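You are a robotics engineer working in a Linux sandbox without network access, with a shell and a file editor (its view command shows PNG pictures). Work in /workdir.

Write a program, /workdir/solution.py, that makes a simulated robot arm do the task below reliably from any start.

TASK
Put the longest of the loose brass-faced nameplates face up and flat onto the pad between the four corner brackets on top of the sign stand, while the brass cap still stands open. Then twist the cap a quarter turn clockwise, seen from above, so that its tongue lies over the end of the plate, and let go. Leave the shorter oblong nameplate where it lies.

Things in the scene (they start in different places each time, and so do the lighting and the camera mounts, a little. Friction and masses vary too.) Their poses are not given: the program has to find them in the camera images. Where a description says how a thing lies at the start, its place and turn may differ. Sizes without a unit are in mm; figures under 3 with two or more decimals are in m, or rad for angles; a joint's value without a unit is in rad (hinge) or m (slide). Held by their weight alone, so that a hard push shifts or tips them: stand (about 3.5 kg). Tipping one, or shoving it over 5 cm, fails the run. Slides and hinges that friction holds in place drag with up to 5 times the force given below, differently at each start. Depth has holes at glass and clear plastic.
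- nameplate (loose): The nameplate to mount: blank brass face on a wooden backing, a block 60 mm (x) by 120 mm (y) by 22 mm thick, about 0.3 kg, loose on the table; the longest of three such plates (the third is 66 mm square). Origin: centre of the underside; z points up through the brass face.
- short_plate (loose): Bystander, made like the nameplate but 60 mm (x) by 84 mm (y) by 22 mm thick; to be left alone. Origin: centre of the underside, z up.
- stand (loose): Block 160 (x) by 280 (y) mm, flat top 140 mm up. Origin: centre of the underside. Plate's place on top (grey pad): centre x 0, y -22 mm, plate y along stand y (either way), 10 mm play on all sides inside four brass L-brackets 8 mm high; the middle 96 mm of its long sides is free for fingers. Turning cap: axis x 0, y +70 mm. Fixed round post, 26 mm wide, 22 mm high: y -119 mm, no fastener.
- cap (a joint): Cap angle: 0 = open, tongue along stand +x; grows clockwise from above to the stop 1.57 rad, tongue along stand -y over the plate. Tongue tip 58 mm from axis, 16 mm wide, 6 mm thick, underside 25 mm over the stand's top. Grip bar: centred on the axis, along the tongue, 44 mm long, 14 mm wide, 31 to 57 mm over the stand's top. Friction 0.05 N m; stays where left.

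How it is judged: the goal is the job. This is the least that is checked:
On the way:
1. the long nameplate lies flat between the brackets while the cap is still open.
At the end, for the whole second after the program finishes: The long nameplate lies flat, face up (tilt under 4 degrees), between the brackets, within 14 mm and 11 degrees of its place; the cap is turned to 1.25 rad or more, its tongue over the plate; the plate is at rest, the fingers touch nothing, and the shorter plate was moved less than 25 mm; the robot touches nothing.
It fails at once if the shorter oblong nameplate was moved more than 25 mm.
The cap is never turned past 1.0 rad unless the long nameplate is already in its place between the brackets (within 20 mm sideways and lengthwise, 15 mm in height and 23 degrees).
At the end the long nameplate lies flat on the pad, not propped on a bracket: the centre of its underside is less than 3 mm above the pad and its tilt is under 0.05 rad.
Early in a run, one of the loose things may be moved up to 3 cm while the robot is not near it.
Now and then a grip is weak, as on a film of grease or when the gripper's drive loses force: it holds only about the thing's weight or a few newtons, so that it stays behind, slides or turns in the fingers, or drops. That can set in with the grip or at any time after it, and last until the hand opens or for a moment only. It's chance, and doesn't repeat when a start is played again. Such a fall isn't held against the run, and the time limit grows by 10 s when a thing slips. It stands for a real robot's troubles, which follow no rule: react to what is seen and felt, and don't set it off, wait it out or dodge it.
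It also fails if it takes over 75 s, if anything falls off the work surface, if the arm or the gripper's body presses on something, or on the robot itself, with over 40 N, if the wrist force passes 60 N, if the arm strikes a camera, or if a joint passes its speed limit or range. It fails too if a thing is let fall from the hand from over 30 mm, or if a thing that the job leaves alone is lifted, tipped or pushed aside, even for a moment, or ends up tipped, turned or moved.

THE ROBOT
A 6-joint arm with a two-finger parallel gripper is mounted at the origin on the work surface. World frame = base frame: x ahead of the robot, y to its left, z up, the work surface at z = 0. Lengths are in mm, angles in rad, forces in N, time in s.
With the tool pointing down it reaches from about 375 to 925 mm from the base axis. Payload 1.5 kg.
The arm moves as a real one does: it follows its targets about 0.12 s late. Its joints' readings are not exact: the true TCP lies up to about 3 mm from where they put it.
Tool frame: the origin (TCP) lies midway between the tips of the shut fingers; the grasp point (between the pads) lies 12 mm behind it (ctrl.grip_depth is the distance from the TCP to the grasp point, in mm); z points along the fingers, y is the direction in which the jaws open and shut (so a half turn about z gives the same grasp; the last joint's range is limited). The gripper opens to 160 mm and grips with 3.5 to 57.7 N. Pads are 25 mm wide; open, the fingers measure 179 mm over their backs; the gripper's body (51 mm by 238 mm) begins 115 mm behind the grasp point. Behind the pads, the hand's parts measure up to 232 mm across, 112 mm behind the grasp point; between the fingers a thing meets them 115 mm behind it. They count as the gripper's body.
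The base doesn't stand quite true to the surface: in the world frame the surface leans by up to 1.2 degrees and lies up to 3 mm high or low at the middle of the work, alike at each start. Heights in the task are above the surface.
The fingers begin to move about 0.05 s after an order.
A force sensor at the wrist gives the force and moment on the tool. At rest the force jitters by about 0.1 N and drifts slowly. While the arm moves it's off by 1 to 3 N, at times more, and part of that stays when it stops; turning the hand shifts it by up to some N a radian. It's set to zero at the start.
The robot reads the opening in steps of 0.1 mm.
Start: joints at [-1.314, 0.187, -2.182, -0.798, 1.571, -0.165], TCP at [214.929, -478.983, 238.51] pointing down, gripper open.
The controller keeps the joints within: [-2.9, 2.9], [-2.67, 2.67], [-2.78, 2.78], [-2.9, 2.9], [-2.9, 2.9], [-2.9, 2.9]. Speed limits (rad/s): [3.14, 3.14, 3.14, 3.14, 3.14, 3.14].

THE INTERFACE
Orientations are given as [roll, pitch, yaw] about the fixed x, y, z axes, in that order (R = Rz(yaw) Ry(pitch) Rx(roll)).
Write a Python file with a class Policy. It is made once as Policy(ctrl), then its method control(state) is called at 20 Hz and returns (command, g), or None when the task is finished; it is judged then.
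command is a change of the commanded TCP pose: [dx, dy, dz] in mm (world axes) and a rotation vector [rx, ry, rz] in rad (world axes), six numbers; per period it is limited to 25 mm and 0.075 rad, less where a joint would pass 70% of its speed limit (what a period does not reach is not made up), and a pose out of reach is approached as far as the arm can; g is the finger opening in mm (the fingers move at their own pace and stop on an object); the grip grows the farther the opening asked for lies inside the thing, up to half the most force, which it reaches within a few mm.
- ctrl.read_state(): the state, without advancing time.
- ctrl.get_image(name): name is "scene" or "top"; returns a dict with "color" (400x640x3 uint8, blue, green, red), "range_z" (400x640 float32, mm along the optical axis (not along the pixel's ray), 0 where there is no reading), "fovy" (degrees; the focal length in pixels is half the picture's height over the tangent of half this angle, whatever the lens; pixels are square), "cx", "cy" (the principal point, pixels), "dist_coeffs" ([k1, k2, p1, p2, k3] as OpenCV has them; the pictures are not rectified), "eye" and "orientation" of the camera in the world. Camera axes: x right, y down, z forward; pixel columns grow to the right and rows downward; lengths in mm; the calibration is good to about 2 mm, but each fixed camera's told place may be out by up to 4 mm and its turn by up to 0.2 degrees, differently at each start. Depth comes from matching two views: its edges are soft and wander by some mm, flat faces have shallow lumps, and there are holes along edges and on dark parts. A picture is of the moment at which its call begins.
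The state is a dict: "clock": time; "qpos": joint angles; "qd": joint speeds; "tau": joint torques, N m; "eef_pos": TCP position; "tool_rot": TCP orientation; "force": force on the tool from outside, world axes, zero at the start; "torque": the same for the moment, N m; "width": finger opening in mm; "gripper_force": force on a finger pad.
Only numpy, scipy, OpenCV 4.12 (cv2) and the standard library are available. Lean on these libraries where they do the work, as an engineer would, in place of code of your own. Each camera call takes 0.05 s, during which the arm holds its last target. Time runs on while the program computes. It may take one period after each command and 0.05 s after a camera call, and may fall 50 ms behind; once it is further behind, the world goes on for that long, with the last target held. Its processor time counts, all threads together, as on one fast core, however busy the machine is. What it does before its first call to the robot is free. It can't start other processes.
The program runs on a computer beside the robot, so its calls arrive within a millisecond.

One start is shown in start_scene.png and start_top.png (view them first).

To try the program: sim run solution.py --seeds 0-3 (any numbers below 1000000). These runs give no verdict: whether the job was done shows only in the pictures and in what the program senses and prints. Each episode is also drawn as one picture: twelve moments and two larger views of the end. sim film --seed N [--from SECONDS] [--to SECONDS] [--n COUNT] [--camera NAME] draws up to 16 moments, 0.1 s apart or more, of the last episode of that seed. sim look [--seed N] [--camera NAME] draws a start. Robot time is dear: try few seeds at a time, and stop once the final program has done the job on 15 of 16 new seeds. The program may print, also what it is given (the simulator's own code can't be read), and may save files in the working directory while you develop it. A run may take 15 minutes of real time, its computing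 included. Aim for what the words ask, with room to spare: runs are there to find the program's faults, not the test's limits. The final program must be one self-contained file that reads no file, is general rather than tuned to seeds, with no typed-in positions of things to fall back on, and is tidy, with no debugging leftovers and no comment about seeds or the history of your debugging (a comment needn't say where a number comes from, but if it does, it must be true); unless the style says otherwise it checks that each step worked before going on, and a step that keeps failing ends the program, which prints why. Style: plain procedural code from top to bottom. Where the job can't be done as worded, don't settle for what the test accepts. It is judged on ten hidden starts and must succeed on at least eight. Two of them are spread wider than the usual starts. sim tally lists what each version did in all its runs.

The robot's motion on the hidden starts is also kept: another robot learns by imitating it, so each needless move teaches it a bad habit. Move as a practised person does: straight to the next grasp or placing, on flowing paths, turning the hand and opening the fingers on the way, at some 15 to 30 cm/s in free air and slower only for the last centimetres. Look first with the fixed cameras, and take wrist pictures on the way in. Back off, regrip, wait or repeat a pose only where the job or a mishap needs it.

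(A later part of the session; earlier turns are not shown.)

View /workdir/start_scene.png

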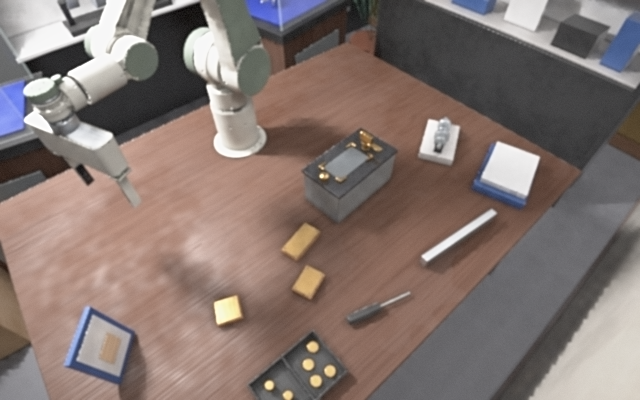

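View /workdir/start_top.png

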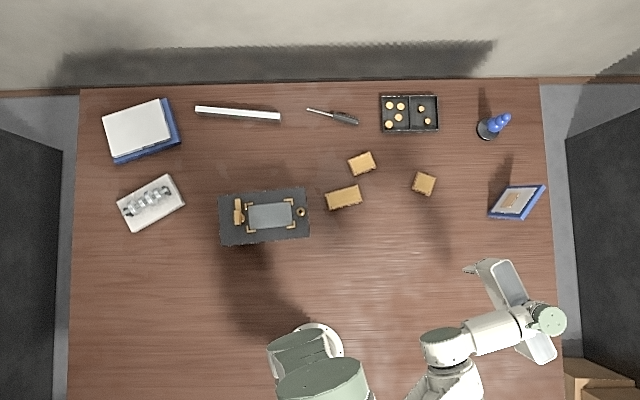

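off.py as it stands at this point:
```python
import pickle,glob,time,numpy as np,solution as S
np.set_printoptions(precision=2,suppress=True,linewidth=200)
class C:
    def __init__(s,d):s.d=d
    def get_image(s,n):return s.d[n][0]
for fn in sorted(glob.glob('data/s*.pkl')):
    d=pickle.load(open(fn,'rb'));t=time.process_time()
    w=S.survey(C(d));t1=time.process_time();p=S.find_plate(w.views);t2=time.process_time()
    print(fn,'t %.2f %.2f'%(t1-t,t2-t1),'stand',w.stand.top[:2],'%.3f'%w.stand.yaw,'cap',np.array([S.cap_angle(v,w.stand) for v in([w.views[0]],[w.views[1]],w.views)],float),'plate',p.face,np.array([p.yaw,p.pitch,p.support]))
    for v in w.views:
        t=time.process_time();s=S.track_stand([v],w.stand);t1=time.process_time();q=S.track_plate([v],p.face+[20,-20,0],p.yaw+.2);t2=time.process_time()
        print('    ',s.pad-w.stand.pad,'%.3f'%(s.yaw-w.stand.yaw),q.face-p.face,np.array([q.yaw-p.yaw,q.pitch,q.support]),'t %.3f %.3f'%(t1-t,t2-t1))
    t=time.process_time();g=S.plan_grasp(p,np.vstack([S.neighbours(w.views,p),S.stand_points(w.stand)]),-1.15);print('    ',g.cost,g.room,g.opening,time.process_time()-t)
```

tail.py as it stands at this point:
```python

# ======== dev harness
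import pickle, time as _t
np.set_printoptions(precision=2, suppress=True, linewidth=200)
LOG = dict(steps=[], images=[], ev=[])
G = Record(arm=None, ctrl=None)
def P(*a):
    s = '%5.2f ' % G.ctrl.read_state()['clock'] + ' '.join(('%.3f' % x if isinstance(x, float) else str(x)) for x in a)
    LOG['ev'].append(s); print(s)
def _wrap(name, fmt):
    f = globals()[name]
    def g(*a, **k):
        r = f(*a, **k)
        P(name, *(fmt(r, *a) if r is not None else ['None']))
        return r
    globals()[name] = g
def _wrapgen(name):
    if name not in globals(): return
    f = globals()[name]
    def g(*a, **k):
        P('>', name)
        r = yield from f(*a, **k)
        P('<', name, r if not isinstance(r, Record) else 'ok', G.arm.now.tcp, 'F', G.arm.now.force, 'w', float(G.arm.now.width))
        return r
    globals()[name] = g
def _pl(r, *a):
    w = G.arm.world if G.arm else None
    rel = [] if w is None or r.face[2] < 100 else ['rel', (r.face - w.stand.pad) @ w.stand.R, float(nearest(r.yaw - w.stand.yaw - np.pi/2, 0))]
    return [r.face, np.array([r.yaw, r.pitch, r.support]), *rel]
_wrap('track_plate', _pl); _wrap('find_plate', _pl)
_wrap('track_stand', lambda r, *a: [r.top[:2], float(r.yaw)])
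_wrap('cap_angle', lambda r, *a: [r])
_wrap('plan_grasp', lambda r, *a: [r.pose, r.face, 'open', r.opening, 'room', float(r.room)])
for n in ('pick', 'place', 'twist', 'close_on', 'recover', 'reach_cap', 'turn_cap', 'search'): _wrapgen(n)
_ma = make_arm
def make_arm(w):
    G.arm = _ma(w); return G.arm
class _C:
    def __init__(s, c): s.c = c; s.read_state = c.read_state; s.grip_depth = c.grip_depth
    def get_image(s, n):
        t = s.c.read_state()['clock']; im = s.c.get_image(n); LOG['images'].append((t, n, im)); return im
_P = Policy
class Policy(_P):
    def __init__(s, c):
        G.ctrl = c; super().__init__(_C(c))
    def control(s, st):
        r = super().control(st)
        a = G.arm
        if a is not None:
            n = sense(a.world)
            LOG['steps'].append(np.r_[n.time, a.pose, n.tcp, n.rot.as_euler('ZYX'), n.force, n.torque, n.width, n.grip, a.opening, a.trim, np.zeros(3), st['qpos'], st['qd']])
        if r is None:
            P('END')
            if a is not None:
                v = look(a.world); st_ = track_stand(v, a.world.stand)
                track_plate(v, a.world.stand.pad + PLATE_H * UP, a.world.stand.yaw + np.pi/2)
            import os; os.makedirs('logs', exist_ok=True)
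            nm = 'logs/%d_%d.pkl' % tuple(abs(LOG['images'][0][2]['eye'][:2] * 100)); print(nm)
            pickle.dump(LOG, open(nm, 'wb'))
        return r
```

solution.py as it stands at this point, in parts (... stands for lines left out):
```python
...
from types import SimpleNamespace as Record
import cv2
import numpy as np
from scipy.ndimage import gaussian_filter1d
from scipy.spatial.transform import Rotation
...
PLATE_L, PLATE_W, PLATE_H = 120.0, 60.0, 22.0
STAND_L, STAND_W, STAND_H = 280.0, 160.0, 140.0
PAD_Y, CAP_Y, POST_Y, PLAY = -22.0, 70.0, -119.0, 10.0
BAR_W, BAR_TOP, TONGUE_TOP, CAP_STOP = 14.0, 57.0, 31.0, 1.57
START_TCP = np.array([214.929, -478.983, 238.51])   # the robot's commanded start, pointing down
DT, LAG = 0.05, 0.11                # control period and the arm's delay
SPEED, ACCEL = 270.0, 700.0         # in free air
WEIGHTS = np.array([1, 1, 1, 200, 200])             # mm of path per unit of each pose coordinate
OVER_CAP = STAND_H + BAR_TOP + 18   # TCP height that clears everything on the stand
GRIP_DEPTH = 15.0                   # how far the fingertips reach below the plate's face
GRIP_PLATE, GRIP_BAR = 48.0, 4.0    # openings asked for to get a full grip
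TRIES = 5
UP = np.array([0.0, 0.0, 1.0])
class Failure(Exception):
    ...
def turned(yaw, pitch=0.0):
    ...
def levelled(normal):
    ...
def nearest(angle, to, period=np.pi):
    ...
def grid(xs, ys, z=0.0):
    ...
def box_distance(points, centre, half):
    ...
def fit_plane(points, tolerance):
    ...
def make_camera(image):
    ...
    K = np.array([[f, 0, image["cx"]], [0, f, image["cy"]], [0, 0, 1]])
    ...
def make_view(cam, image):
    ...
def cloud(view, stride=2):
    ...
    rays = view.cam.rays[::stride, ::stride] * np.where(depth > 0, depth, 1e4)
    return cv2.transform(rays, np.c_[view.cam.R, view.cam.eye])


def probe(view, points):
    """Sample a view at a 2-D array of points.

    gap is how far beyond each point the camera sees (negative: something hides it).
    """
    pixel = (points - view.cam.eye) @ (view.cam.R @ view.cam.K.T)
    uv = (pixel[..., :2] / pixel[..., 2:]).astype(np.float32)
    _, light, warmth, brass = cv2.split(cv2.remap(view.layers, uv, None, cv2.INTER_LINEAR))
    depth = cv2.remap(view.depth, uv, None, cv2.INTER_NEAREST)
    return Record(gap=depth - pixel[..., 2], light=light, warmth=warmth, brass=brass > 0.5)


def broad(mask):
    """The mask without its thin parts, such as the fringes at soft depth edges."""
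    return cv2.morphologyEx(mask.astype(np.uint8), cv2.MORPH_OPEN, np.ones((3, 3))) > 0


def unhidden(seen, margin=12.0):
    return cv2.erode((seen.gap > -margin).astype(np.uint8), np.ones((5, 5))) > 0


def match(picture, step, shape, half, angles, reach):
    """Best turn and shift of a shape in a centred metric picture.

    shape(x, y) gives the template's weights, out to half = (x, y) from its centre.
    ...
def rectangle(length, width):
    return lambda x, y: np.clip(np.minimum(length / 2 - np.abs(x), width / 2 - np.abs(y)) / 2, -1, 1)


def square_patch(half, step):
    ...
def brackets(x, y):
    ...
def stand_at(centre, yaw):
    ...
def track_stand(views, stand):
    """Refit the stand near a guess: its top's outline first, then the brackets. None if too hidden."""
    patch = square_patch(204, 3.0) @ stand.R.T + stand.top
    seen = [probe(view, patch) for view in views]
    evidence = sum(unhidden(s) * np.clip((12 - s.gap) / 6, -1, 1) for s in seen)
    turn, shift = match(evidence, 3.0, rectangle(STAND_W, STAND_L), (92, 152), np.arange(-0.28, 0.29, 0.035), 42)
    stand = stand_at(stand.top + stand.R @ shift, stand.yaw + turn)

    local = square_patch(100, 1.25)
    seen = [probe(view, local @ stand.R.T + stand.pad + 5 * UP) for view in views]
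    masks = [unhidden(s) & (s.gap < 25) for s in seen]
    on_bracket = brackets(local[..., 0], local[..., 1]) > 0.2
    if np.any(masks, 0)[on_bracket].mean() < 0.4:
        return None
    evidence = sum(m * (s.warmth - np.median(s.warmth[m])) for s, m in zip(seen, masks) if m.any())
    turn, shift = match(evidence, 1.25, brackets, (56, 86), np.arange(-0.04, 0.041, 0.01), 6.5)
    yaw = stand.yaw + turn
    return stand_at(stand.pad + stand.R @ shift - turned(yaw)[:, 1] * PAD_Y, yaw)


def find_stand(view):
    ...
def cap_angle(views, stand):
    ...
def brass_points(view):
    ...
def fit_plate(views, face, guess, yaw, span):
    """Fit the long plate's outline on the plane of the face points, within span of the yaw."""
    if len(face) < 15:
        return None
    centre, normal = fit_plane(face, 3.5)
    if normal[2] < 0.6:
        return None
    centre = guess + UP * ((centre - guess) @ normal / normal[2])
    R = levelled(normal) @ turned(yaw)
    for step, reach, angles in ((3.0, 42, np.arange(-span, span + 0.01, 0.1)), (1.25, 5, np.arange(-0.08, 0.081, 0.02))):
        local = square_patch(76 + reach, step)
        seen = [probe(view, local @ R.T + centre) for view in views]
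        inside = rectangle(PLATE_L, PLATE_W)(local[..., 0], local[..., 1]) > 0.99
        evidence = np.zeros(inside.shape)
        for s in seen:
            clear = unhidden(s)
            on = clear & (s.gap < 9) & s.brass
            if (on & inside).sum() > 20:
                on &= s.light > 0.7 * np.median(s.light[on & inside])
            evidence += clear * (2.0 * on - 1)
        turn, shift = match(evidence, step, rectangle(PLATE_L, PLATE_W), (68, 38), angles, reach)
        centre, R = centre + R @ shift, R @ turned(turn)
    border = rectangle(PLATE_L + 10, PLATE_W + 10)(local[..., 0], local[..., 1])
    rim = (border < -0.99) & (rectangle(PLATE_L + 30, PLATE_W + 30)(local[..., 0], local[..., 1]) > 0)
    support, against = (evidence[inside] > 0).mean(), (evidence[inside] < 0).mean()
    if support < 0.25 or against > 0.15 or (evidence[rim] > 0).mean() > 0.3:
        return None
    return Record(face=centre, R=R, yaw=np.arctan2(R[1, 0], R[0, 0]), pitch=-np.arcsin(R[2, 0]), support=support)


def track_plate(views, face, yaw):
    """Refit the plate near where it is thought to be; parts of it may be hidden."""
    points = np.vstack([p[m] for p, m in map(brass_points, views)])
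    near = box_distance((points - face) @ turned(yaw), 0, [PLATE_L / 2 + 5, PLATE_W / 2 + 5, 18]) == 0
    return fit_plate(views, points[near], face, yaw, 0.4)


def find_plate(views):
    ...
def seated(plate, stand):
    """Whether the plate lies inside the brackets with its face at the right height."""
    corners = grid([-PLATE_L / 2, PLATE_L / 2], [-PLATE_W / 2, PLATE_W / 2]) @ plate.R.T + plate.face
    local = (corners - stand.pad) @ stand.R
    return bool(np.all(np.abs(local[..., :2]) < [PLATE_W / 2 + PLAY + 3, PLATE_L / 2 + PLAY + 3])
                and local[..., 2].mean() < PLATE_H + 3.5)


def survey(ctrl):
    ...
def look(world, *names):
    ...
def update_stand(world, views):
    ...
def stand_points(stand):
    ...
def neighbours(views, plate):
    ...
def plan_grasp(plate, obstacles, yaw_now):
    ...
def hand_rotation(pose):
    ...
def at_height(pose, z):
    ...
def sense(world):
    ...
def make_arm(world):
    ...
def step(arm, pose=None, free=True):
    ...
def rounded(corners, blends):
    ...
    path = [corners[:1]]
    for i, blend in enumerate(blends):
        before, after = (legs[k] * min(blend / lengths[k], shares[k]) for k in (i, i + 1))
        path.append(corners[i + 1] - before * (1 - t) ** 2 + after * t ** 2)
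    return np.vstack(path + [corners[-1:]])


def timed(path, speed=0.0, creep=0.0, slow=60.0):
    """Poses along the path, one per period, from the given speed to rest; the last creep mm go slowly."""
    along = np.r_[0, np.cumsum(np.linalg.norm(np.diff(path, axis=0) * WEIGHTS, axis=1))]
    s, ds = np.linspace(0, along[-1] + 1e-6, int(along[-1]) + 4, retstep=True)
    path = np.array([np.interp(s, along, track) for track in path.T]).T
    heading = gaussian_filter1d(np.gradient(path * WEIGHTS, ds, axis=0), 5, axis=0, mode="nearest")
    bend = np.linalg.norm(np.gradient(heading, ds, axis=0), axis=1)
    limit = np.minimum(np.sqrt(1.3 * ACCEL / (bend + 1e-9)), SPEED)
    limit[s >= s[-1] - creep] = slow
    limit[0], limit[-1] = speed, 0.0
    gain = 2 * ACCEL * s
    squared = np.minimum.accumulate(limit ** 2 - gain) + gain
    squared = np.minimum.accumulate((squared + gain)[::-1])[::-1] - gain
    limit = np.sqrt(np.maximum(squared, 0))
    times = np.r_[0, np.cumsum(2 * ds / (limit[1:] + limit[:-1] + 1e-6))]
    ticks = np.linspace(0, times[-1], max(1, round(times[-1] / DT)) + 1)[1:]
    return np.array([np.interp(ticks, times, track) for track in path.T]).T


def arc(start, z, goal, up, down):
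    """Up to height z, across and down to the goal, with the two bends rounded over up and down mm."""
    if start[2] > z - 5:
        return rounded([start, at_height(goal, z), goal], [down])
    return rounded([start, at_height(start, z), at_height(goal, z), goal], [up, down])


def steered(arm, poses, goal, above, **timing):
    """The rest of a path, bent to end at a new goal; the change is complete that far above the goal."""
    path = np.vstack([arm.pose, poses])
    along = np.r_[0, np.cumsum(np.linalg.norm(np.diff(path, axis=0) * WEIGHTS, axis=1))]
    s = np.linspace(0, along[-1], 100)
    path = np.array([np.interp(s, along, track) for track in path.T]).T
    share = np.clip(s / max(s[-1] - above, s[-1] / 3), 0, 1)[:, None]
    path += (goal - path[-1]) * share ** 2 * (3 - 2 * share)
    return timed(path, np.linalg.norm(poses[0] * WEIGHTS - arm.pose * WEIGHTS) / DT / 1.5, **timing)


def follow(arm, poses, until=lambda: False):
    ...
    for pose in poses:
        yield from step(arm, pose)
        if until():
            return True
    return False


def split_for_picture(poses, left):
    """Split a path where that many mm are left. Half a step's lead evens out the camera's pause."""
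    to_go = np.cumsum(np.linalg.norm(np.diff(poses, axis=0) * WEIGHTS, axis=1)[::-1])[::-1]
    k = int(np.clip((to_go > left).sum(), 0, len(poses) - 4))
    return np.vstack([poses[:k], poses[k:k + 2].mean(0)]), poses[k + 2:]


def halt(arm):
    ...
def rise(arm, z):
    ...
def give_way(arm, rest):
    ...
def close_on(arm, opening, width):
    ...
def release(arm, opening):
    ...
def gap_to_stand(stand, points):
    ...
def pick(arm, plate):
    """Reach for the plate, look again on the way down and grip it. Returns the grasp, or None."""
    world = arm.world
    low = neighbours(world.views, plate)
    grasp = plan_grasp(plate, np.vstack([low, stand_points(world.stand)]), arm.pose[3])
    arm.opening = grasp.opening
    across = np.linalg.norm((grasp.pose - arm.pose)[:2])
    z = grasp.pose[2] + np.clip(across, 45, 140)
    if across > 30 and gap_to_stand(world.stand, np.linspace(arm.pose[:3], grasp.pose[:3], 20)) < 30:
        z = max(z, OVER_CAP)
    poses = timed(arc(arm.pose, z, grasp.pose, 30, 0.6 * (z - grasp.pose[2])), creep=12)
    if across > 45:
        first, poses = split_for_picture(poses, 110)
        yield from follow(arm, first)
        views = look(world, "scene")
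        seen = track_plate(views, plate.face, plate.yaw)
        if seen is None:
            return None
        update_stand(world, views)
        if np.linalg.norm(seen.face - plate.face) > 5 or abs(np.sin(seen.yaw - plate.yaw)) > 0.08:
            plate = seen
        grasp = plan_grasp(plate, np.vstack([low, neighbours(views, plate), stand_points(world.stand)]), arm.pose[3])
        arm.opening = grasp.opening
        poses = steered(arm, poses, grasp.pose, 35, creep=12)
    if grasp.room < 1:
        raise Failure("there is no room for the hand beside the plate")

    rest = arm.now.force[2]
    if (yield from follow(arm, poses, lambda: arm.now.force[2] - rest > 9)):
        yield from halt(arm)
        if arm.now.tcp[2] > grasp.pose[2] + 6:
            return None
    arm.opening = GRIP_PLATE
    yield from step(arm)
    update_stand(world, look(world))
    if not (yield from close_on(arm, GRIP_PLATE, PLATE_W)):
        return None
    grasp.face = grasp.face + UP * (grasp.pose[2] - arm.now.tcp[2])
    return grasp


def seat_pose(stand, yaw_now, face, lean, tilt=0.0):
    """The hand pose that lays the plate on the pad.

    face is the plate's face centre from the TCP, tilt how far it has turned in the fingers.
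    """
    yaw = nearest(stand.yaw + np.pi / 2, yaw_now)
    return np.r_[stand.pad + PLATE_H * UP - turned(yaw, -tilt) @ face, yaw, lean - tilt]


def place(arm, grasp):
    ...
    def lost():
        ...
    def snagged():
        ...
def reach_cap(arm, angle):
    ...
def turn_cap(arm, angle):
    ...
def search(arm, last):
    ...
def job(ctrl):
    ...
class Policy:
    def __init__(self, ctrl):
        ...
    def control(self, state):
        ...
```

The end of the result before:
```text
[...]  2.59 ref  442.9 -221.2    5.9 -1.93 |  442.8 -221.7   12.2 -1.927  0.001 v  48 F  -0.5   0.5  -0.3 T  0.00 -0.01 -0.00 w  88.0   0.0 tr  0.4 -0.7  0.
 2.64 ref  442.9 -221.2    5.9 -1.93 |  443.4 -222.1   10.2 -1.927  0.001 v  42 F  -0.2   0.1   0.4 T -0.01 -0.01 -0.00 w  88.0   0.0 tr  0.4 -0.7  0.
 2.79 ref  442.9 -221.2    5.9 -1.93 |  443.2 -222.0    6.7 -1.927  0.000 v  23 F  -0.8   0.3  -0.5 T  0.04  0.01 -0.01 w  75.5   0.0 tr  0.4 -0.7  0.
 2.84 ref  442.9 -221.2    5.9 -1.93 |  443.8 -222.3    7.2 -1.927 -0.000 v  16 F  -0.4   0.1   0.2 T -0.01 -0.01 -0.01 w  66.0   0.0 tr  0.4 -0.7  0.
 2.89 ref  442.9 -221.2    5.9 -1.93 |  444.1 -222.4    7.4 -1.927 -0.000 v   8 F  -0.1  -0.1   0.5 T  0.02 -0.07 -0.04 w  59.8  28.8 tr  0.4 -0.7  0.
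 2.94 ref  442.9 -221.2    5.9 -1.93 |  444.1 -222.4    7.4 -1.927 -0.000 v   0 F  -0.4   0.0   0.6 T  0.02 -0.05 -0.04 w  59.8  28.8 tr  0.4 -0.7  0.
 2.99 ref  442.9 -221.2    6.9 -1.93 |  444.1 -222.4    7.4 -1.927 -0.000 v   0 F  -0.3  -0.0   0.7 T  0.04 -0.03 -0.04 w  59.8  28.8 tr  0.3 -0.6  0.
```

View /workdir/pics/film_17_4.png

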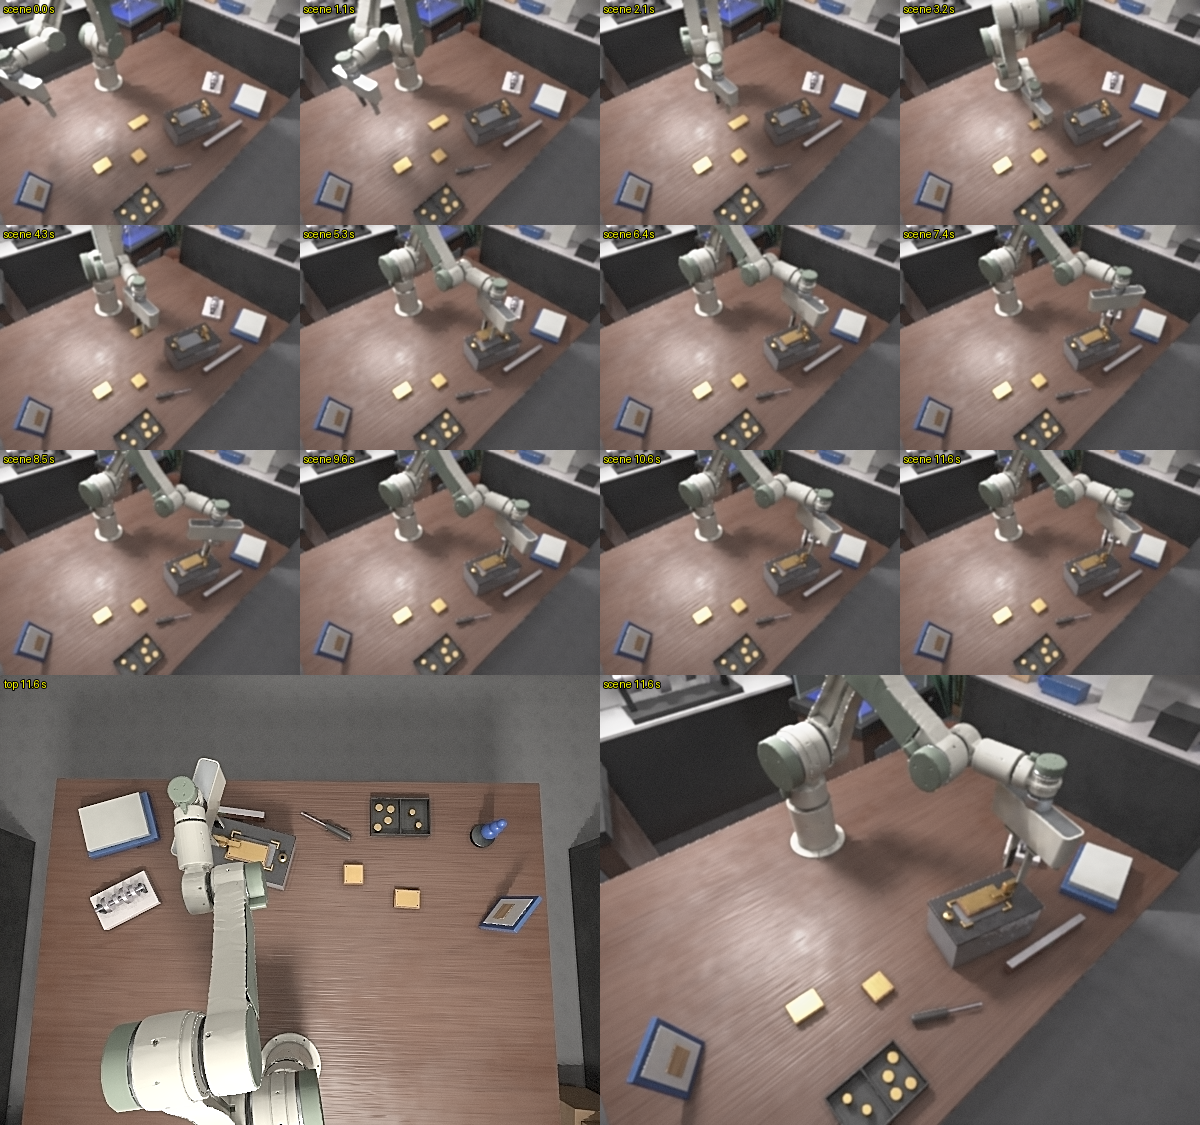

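```bash
cd /workdir; cat > inhand.py <<'E'
import pickle,sys,glob,numpy as np,cv2,solution as S
np.set_printoptions(precision=2,suppress=True,linewidth=250)
def load(fn):
    L=pickle.load(open(fn,'rb'))
    class C:
        def get_image(s,n):return [im for t,m,im in L['images'] if m==n][0]
    return L,S.survey(C())
if __name__=='__main__':
  rows=[]
  for fn in sys.argv[1:]:
    L,w=load(fn);A=np.array(L['steps'])
    for t,n,im in L['images']:
        r=np.array([np.interp(t,A[:,0],A[:,k]) for k in range(A.shape[1])])
        if n=='scene' and r[8]>170 and 55<r[18]<62 and r[19]>5:
            v=S.make_view(w.cams[n],im);R=S.turned(r[9]);c=r[6:9]+[0,0,14]
            p=S.track_plate([v],c,r[9]);print(fn,t,None if p is None else ((p.face-r[6:9])@R,p.support,p.pitch,p.yaw-r[9]))
            s=S.probe(v,S.square_patch(100,.6)@R.T+c)
            pix=((S.square_patch(100,.6)@R.T+c)-v.cam.eye)@(v.cam.R@v.cam.K.T);uv=(pix[...,:2]/pix[...,2:]).astype(np.float32)
            col=cv2.remap(cv2.remap(im['color'],*v.cam.maps,1),uv,None,1)
            g=cv2.applyColorMap(np.clip(s.gap*4+128,0,255).astype(np.uint8),cv2.COLORMAP_TURBO)
            m=np.dstack([s.brass*255,S.unhidden(s)*128,(s.gap<9)*255]).astype(np.uint8)
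            for x in(col,g,m):cv2.rectangle(x,(66,116),(266,216),(0,0,0),1)
            rows.append(np.hstack([col,g,m]))
  if len(rows)%2:rows.append(rows[0]*0)
  cv2.imwrite('pics/v.png',np.vstack([np.hstack(rows[i:i+2]) for i in range(0,len(rows),2)]))
E
python3 inhand.py logs/*
```

View /workdir/pics/v.png

```text
logs/37596_3903.pkl 5.1417 (array([-0.09,  0.55, 16.92]), np.float64(0.6575866188769415), np.float64(0.008240087586414925), np.float64(-0.06998649619756914))
logs/37662_5186.pkl 5.0167 (array([15.61,  3.11, 14.28]), np.float64(0.4989247311827957), np.float64(0.025235894684928185), np.float64(-0.1303696778467529))
logs/38565_2113.pkl 5.5083 (array([-2.79,  5.8 , 14.05]), np.float64(0.5287933094384707), np.float64(0.008288444066847136), np.float64(2.4697865197209623e-05))
logs/39089_4871.pkl 5.6667 (array([-1.46,  6.37, 12.96]), np.float64(0.5240143369175627), np.float64(0.053831284845421205), np.float64(-0.008484356681823568))
logs/39891_3806.pkl 5.0167 (array([ 0.93,  3.24, 13.37]), np.float64(0.5326164874551972), np.float64(-0.006848555187124043), np.float64(-0.009917382622996573))
```

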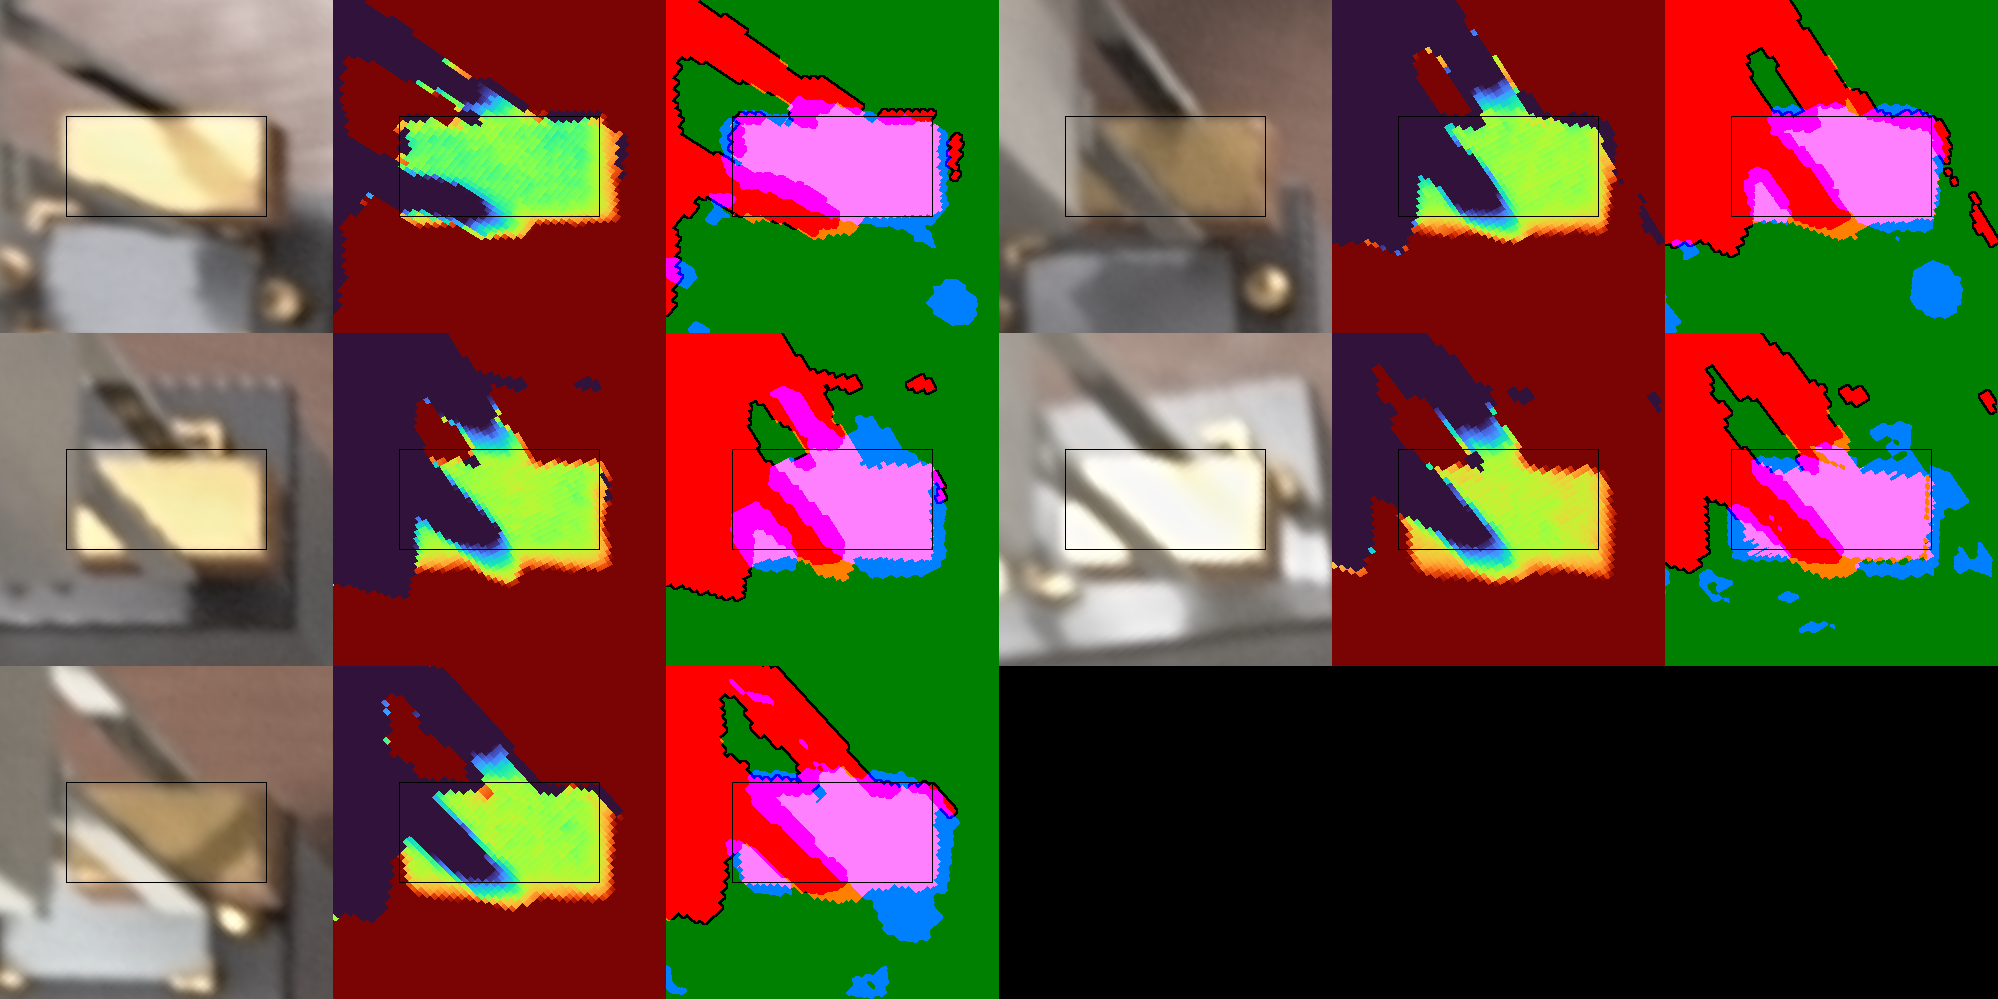

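```bash
cd /workdir; python3 - <<'E'
s=open('solution.py').read()
def rep(a,b):
    global s
    assert s.count(a)==1,(s.count(a),a)
    s=s.replace(a,b)
def between(a,b,new):
    global s
    i=s.index(a);j=s.index(b,i);s=s[:i]+new+s[j:]
rep('''    return lambda x, y: np.clip(np.minimum(length / 2 - np.abs(x), width / 2 - np.abs(y)) / 2, -1, 1)''',
'''    """Template of a rectangle: 1 inside, 0 outside, with a soft edge."""
    return lambda x, y: np.clip(0.5 + np.minimum(length / 2 - np.abs(x), width / 2 - np.abs(y)) / 6, 0, 1)''')
rep('''    return Record(gap=depth - pixel[..., 2], light''','''    return Record(gap=np.where(depth > 0, depth - pixel[..., 2], np.nan), light''')
rep("(negative: something hides it).","(negative: something hides it; nan: a hole).")
rep('''def unhidden(seen, margin=12.0):
    return cv2.erode((seen.gap > -margin).astype(np.uint8), np.ones((5, 5))) > 0
''','''def unhidden(seen):
    """Where there is a reading and nothing stands in front or right beside."""
    return np.isfinite(seen.gap) & (cv2.dilate((seen.gap < -12).astype(np.uint8), np.ones((3, 3))) == 0)
''')
rep("unhidden(s) * np.clip((12 - s.gap) / 6, -1, 1)","np.where(unhidden(s), np.clip((12 - s.gap) / 6, -1, 1), 0)")
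rep("(92, 152)","(84, 144)")
rep("(68, 38)","(63, 33)")
between("    border = rectangle(PLATE_L + 10","    support, against",'''    rim = np.abs(box_distance(local, 0, [PLATE_L / 2, PLATE_W / 2, 0]) - 11) < 5
''')
rep("inside = rectangle(PLATE_L, PLATE_W)(local[..., 0], local[..., 1]) > 0.99","inside = box_distance(local, 0, [PLATE_L / 2 - 5, PLATE_W / 2 - 5, 0]) == 0")
rep("def track_plate(views, face, yaw):","def track_plate(views, face, yaw, span=0.4):")
rep("face, yaw, 0.4)","face, yaw, span)")
rep("[PLATE_W / 2 + PLAY + 3, PLATE_L / 2 + PLAY + 3]","[PLATE_W / 2 + PLAY + 4, PLATE_L / 2 + PLAY + 4]")
rep("PLATE_H + 3.5)","PLATE_H + 1.6)")
rep("def timed(path, speed=0.0, creep=0.0, slow=60.0):","def timed(path, speed=0.0, top=SPEED, creep=0.0, slow=60.0):")
rep("(bend + 1e-9)), SPEED)","(bend + 1e-9)), top)")
rep("def steered(arm, poses, goal, above, **timing):","def steered(arm, poses, goal, above, top, **timing):")
rep("np.linalg.norm(poses[0] * WEIGHTS - arm.pose * WEIGHTS) / DT / 1.5, **timing)","min(top, np.linalg.norm(arm.velocity * WEIGHTS)), top, **timing)")
between("def split_for_picture","def halt",'''def split(poses, left):
    """Split a path where that many mm are left."""
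    to_go = np.cumsum(np.linalg.norm(np.diff(poses, axis=0) * WEIGHTS, axis=1)[::-1])
    return np.split(poses, [(to_go > left).sum() + 1])


''')
s=s.replace("split_for_picture(","split(")
rep("split(poses, 110)\n        yield","split(poses, 100)\n        yield")
rep("steered(arm, poses, grasp.pose, 35, creep=12)","steered(arm, poses, grasp.pose, 35, 180, creep=8)")
rep("grasp.pose[2])), creep=12)","grasp.pose[2])), creep=8)")
between("def seat_pose","class Policy",'''def seat_pose(arm, grasp, views=None, now=None):
    """The hand pose that lays the plate on the pad; views taken at now tell how it really sits in the hand."""
    stand, face, tilt = arm.world.stand, grasp.face, 0.0
    if views:
        yaw, pitch, _ = now.rot.as_euler("ZYX")
        held = track_plate(views, now.tcp + turned(yaw) @ face, yaw, 0.0)
        if held:
            face, tilt = (held.face - now.tcp) @ turned(yaw), held.pitch - (pitch - grasp.lean)
            tilt = tilt if abs(tilt) > 0.1 else 0.0
    yaw = nearest(stand.yaw + np.pi / 2, arm.pose[3])
    return np.r_[stand.pad + PLATE_H * UP - turned(yaw, -tilt) @ face, yaw, grasp.lean - tilt]


def lost(arm):
    return arm.now.width < PLATE_W - 4 or arm.now.grip < 0.5


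def carry(arm, grasp):
    """Bring the plate most of the way to the pad. Returns the rest of the path, or None if it was lost."""
    stand = arm.world.stand
    for height in (45, 95):
        rest, goal = arm.now.force, seat_pose(arm, grasp)
        passes_cap = (arm.pose[:3] - stand.pad) @ stand.R[:, 1] > 15
        z = max(goal[2] + height + 30 * passes_cap, arm.pose[2] + 25)
        outline = grid(np.linspace(-60, 60, 5), [-40, 40]).reshape(-1, 3) @ turned(arm.pose[3]).T + arm.pose[:3]
        bend = np.clip(1.5 * (gap_to_stand(stand, outline) - 12), 20, 150)
        first, last = split(timed(arc(arm.pose, z, goal, bend, 30)), z - goal[2] + 35)
        if not (yield from follow(arm, first, lambda: lost(arm) or np.linalg.norm(arm.now.force - rest) > 16)):
            return last
        if lost(arm):
            return None
        back = np.r_[arm.history[-7][1:], arm.pose[3:]]
        yield from follow(arm, [back] * 6)
    raise Failure("the plate keeps catching on something on the way to the stand")


def place(arm, grasp):
    """Carry the plate over, see how it sits in the hand and set it down. False if it was lost."""
    poses = yield from carry(arm, grasp)
    if poses is None:
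        return False
    goal = seat_pose(arm, grasp, look(arm.world, "scene"), arm.now)
    for tries_left in (2, 1, 0):
        forces = []
        for pose in steered(arm, poses, at_height(goal, goal[2] - 6), 22, 140, creep=11, slow=20):
            yield from step(arm, pose, free=pose[2] > goal[2] + 10)
            if lost(arm):
                return False
            forces.append(arm.now.force[2])
            if forces[-1] - np.median(forces) > (3.5 if arm.now.tcp[2] < goal[2] + 7 else 7):
                break
        yield from halt(arm)
        if arm.now.tcp[2] < goal[2] + 4 or not tries_left:
            break
        # It came down on a bracket: lift it, take a still look with both cameras and aim again.
        yield from rise(arm, arm.pose[2] + 25)
        yield from follow(arm, [arm.pose] * 3)
        views = look(arm.world)
        update_stand(arm.world, views)
        goal = seat_pose(arm, grasp, views, arm.now)
        poses = [at_height(goal, arm.pose[2] - 5), goal]
    yield from release(arm, 76.0)
    return True


def reach_cap(arm, angle, check_plate):
    """Move the fingers round the cap's grip bar. False if blocked, or if the plate is not seen in its place."""
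    stand = arm.world.stand
    goal = np.r_[stand.cap + UP * (TONGUE_TOP + 6), nearest(stand.yaw - angle, stand.yaw - np.pi / 4), 0]
    first, last = split(timed(arc(arm.pose, OVER_CAP, goal, 35, 22), creep=6), 55)
    for pose in first:
        yield from step(arm, pose)
        if arm.now.tcp[2] > STAND_H + PLATE_H + 8:
            arm.opening = 42.0
    if check_plate:
        plate = track_plate(look(arm.world, "scene"), stand.pad + PLATE_H * UP, stand.yaw + np.pi / 2)
        if not (plate and seated(plate, stand)):
            return False
    rest = arm.now.force[2]
    return not (yield from follow(arm, last, lambda: arm.now.force[2] - rest > 9))


def turn_cap(arm, turn):
    """Grip the bar, turn it clockwise by that much or until its stop is felt, let go and lift off."""
    rest = arm.now
    if (yield from close_on(arm, GRIP_BAR, BAR_W)):
        end = arm.pose - [0, 0, 0, turn, 0]
        drift = np.zeros(5)
        for pose in [*timed(np.array([arm.pose, end]), creep=10, slow=80), end, end]:
            drift += give_way(arm, rest.force)
            yield from step(arm, pose + drift, free=False)
            if abs(arm.now.torque[2] - rest.torque[2]) > 0.6:
                arm.pose[3] = nearest(arm.now.rot.as_euler("ZYX")[0], pose[3])
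                break
    yield from release(arm, 42.0)
    yield from rise(arm, OVER_CAP + 10)


def inspect(arm, face, yaw):
    """Stop clear of things and find the plate and the cap's angle, stepping aside only if they are hidden.

    face and yaw are where the plate is expected.
    """
    world = arm.world
    yield from halt(arm)
    yield from rise(arm, OVER_CAP + 10 if gap_to_stand(world.stand, arm.pose[None, :3]) < 10 else 85)
    for aside in (0, 200, 600):
        if aside:
            away = arm.home - arm.pose
            goal = arm.pose + away * min(1, aside / (np.linalg.norm(away[:2]) + 1e-9))
            z = max(arm.home[2], arm.pose[2])
            yield from follow(arm, timed(rounded([arm.pose, at_height(arm.pose, z), at_height(goal, z)], [40])))
        world.views = look(world)
        update_stand(world, world.views)
        plate = track_plate(world.views, face, yaw)
        plate = plate if plate and plate.support > 0.6 else find_plate(world.views)
        angle = cap_angle(world.views, world.stand)
        if plate and angle is not None:
            return plate, angle
    raise Failure("the cap is not to be seen" if plate else "the long plate is nowhere to be seen face up")


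def job(ctrl):
    world = survey(ctrl)
    plate, angle = find_plate(world.views), cap_angle(world.views, world.stand)
    if plate is None or angle is None:
        raise Failure("the long plate or the cap is not to be seen")
    arm = make_arm(world)

    for _ in range(TRIES):
        face, yaw = plate.face, plate.yaw
        in_place = seated(plate, world.stand)
        just_placed = False
        if not in_place and angle < 0.6:
            grasp = yield from pick(arm, plate)
            just_placed = grasp is not None and (yield from place(arm, grasp))
            if just_placed:
                face, yaw = world.stand.pad + PLATE_H * UP, world.stand.yaw + np.pi / 2
            else:
                arm.opening = max(arm.opening, 76.0)
        if in_place or just_placed:
            if (yield from reach_cap(arm, angle, just_placed)):
                yield from turn_cap(arm, CAP_STOP - 0.015 - angle)
        elif angle >= 0.6 and (yield from reach_cap(arm, angle, False)):
            yield from turn_cap(arm, 0.1 - angle)   # the tongue is in the way of seating the plate
        plate, angle = yield from inspect(arm, face, yaw)
        if seated(plate, world.stand) and angle > 1.42:
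            return
    raise Failure("the cap does not turn home" if seated(plate, world.stand) else "the plate could not be seated")


''')
rep("TRIES = 5","TRIES = 6")
open('solution.py','w').write(s)
E
sed -i "s/'search'/'inspect'/; s/r if not isinstance(r, Record) else 'ok'/r if not isinstance(r, (Record, tuple)) else 'ok'/" tail.py
sed -i 's/S.track_plate(\[v\],c,r\[9\])/S.track_plate([v],c,r[9],0.)/' inhand.py
python3 inhand.py logs/*;  OPENBLAS_NUM_THREADS=1 python3 off.py | grep -v "88.0"
```

```text
logs/37596_3903.pkl 5.1417 (array([ 0.02,  0.62, 16.92]), np.float64(0.8021375719375171), np.float64(0.008102428891030826), np.float64(-0.029985397444074913))
logs/37662_5186.pkl 5.0167 (array([ 2.47,  1.04, 14.7 ]), np.float64(0.615237051246917), np.float64(0.029076339332762324), np.float64(0.009629426161784638))
logs/38565_2113.pkl 5.5083 (array([-4.75,  5.37, 14.07]), np.float64(0.558783228281721), np.float64(0.008288444066847136), np.float64(2.4697865197209623e-05))
logs/39089_4871.pkl 5.6667 (array([-4.2 ,  4.81, 12.81]), np.float64(0.5744039462866539), np.float64(0.04354423224870028), np.float64(0.041268206515900685))
logs/39891_3806.pkl 5.0167 (array([-5.99,  1.75, 13.36]), np.float64(0.5585091805974239), np.float64(-0.006364751528305423), np.float64(0.01007720143966484))
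data/s0.pkl t 0.11 0.05 stand [647.09 185.18] 0.259 cap [0.06 0.06 0.06] plate [ 442.79 -221.14   20.92] [ 1.22 -0.01  0.97]
     [-0.42 -0.37  0.  ] 0.000 [-0.24  0.92  0.63] [ 0.02 -0.01  1.  ] t 0.023 0.013
     [-0.06  0.24  0.  ] 0.000 [ 1.84 -1.48  1.61] [-0.03 -0.01  0.98] t 0.022 0.015
data/s1.pkl t 0.10 0.12 stand [521.5  248.39] -0.297 cap [0.22 0.12 0.2 ] plate [ 652.69 -131.09   21.85] [1.85 0.   0.92]
     [0.28 0.05 0.  ] 0.000 [-3.09 -2.27  0.31] [-0.01  0.01  1.  ] t 0.023 0.014
     [-0.4   0.21  0.  ] 0.030 [ 3.    2.34 -0.03] [-0.01  0.    1.  ] t 0.024 0.014
data/s10.pkl t 0.10 0.05 stand [592.85  55.26] -0.279 cap [0.22 0.2  0.22] plate [ 543.18 -428.34   22.41] [1.49 0.   0.94]
     [-0.38 -0.41  0.  ] 0.000 [-1.78  0.36  0.53] [-0.01  0.01  0.98] t 0.022 0.013
     [-0.1  -0.36  0.  ] 0.000 [ 1.91 -0.28 -0.88] [0.   0.01 0.99] t 0.024 0.015
data/s11.pkl t 0.10 0.03 stand [590.79 217.62] -0.202 cap [0.32 0.18 0.28] plate [ 526.62 -199.03   22.06] [ 1.19 -0.01  0.95]
     [-0.44  0.35  0.  ] 0.000 [-1.69 -1.71  0.34] [ 0.01 -0.02  0.99] t 0.024 0.015
     [ 0.39 -0.59  0.  ] 0.000 [ 0.89  1.24 -0.63] [0.02 0.01 1.  ] t 0.023 0.014
data/s12.pkl t 0.10 0.03 stand [448.88 194.74] -0.151 cap [0.24 0.18 0.22] plate [ 438.07 -100.09   21.61] [1.7  0.01 0.95]
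     [-0.23  0.16  0.  ] 0.000 [-1.75 -1.64  0.37] [-0.02  0.01  0.98] t 0.025 0.015
     [0.61 0.22 0.  ] 0.005 [2.14 1.06 0.07] [-0.04 -0.06  0.97] t 0.021 0.014
data/s13.pkl t 0.11 0.03 stand [659.   149.75] -0.209 cap [0.06 0.02 0.06] plate [ 557.35 -139.88   21.66] [-1.44 -0.01  0.97]
     [-0.42 -0.17  0.  ] 0.000 [-3.33  1.87  0.2 ] [-0.01 -0.01  1.  ] t 0.025 0.016
     [-0.57 -0.21  0.  ] 0.015 [ 2.4  -1.84 -0.35] [-0.01  0.01  1.  ] t 0.024 0.015
data/s14.pkl t 0.11 0.03 stand [472.23 228.46] 0.218 cap [0.26 0.24 0.26] plate [ 589.08 -134.41   21.84] [ 1.49 -0.    0.99]
     [-0.19 -0.3   0.  ] 0.000 [-1.11  0.45  0.03] [-0.01  0.01  1.  ] t 0.024 0.016
     [-0.18  0.05  0.  ] 0.000 [ 1.49 -0.9  -0.07] [-0.02 -0.01  1.  ] t 0.024 0.015
data/s15.pkl t 0.11 0.02 stand [437.48 197.17] -0.088 cap [0.14 0.04 0.12] plate [ 423.67 -142.17   22.33] [1.92 0.03 0.94]
     [-0.07 -0.75  0.  ] 0.000 [-2.61 -1.45 -0.18] [-0.01  0.04  1.  ] t 0.024 0.014
     [ 0.1  -0.49  0.  ] -0.005 [ 2.34  1.03 -1.02] [-0.03  0.01  1.  ] t 0.024 0.014
/workdir/inhand.py:20: RuntimeWarning: invalid value encountered in cast
  g=cv2.applyColorMap(np.clip(s.gap*4+128,0,255).astype(np.uint8),cv2.COLORMAP_TURBO)
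Traceback (most recent call last):
  File "/workdir/off.py", line 9, in <module>
    print(fn,'t %.2f %.2f'%(t1-t,t2-t1),'stand',w.stand.top[:2],'%.3f'%w.stand.yaw,'cap',np.array([S.cap_angle(v,w.stand) for v in([w.views[0]],[w.views[1]],w.views)],float),'plate',p.face,np.array([p.yaw,p.pitch,p.support]))
                                                                                                                                                                                      ^^^^^^
AttributeError: 'NoneType' object has no attribute 'face'
```

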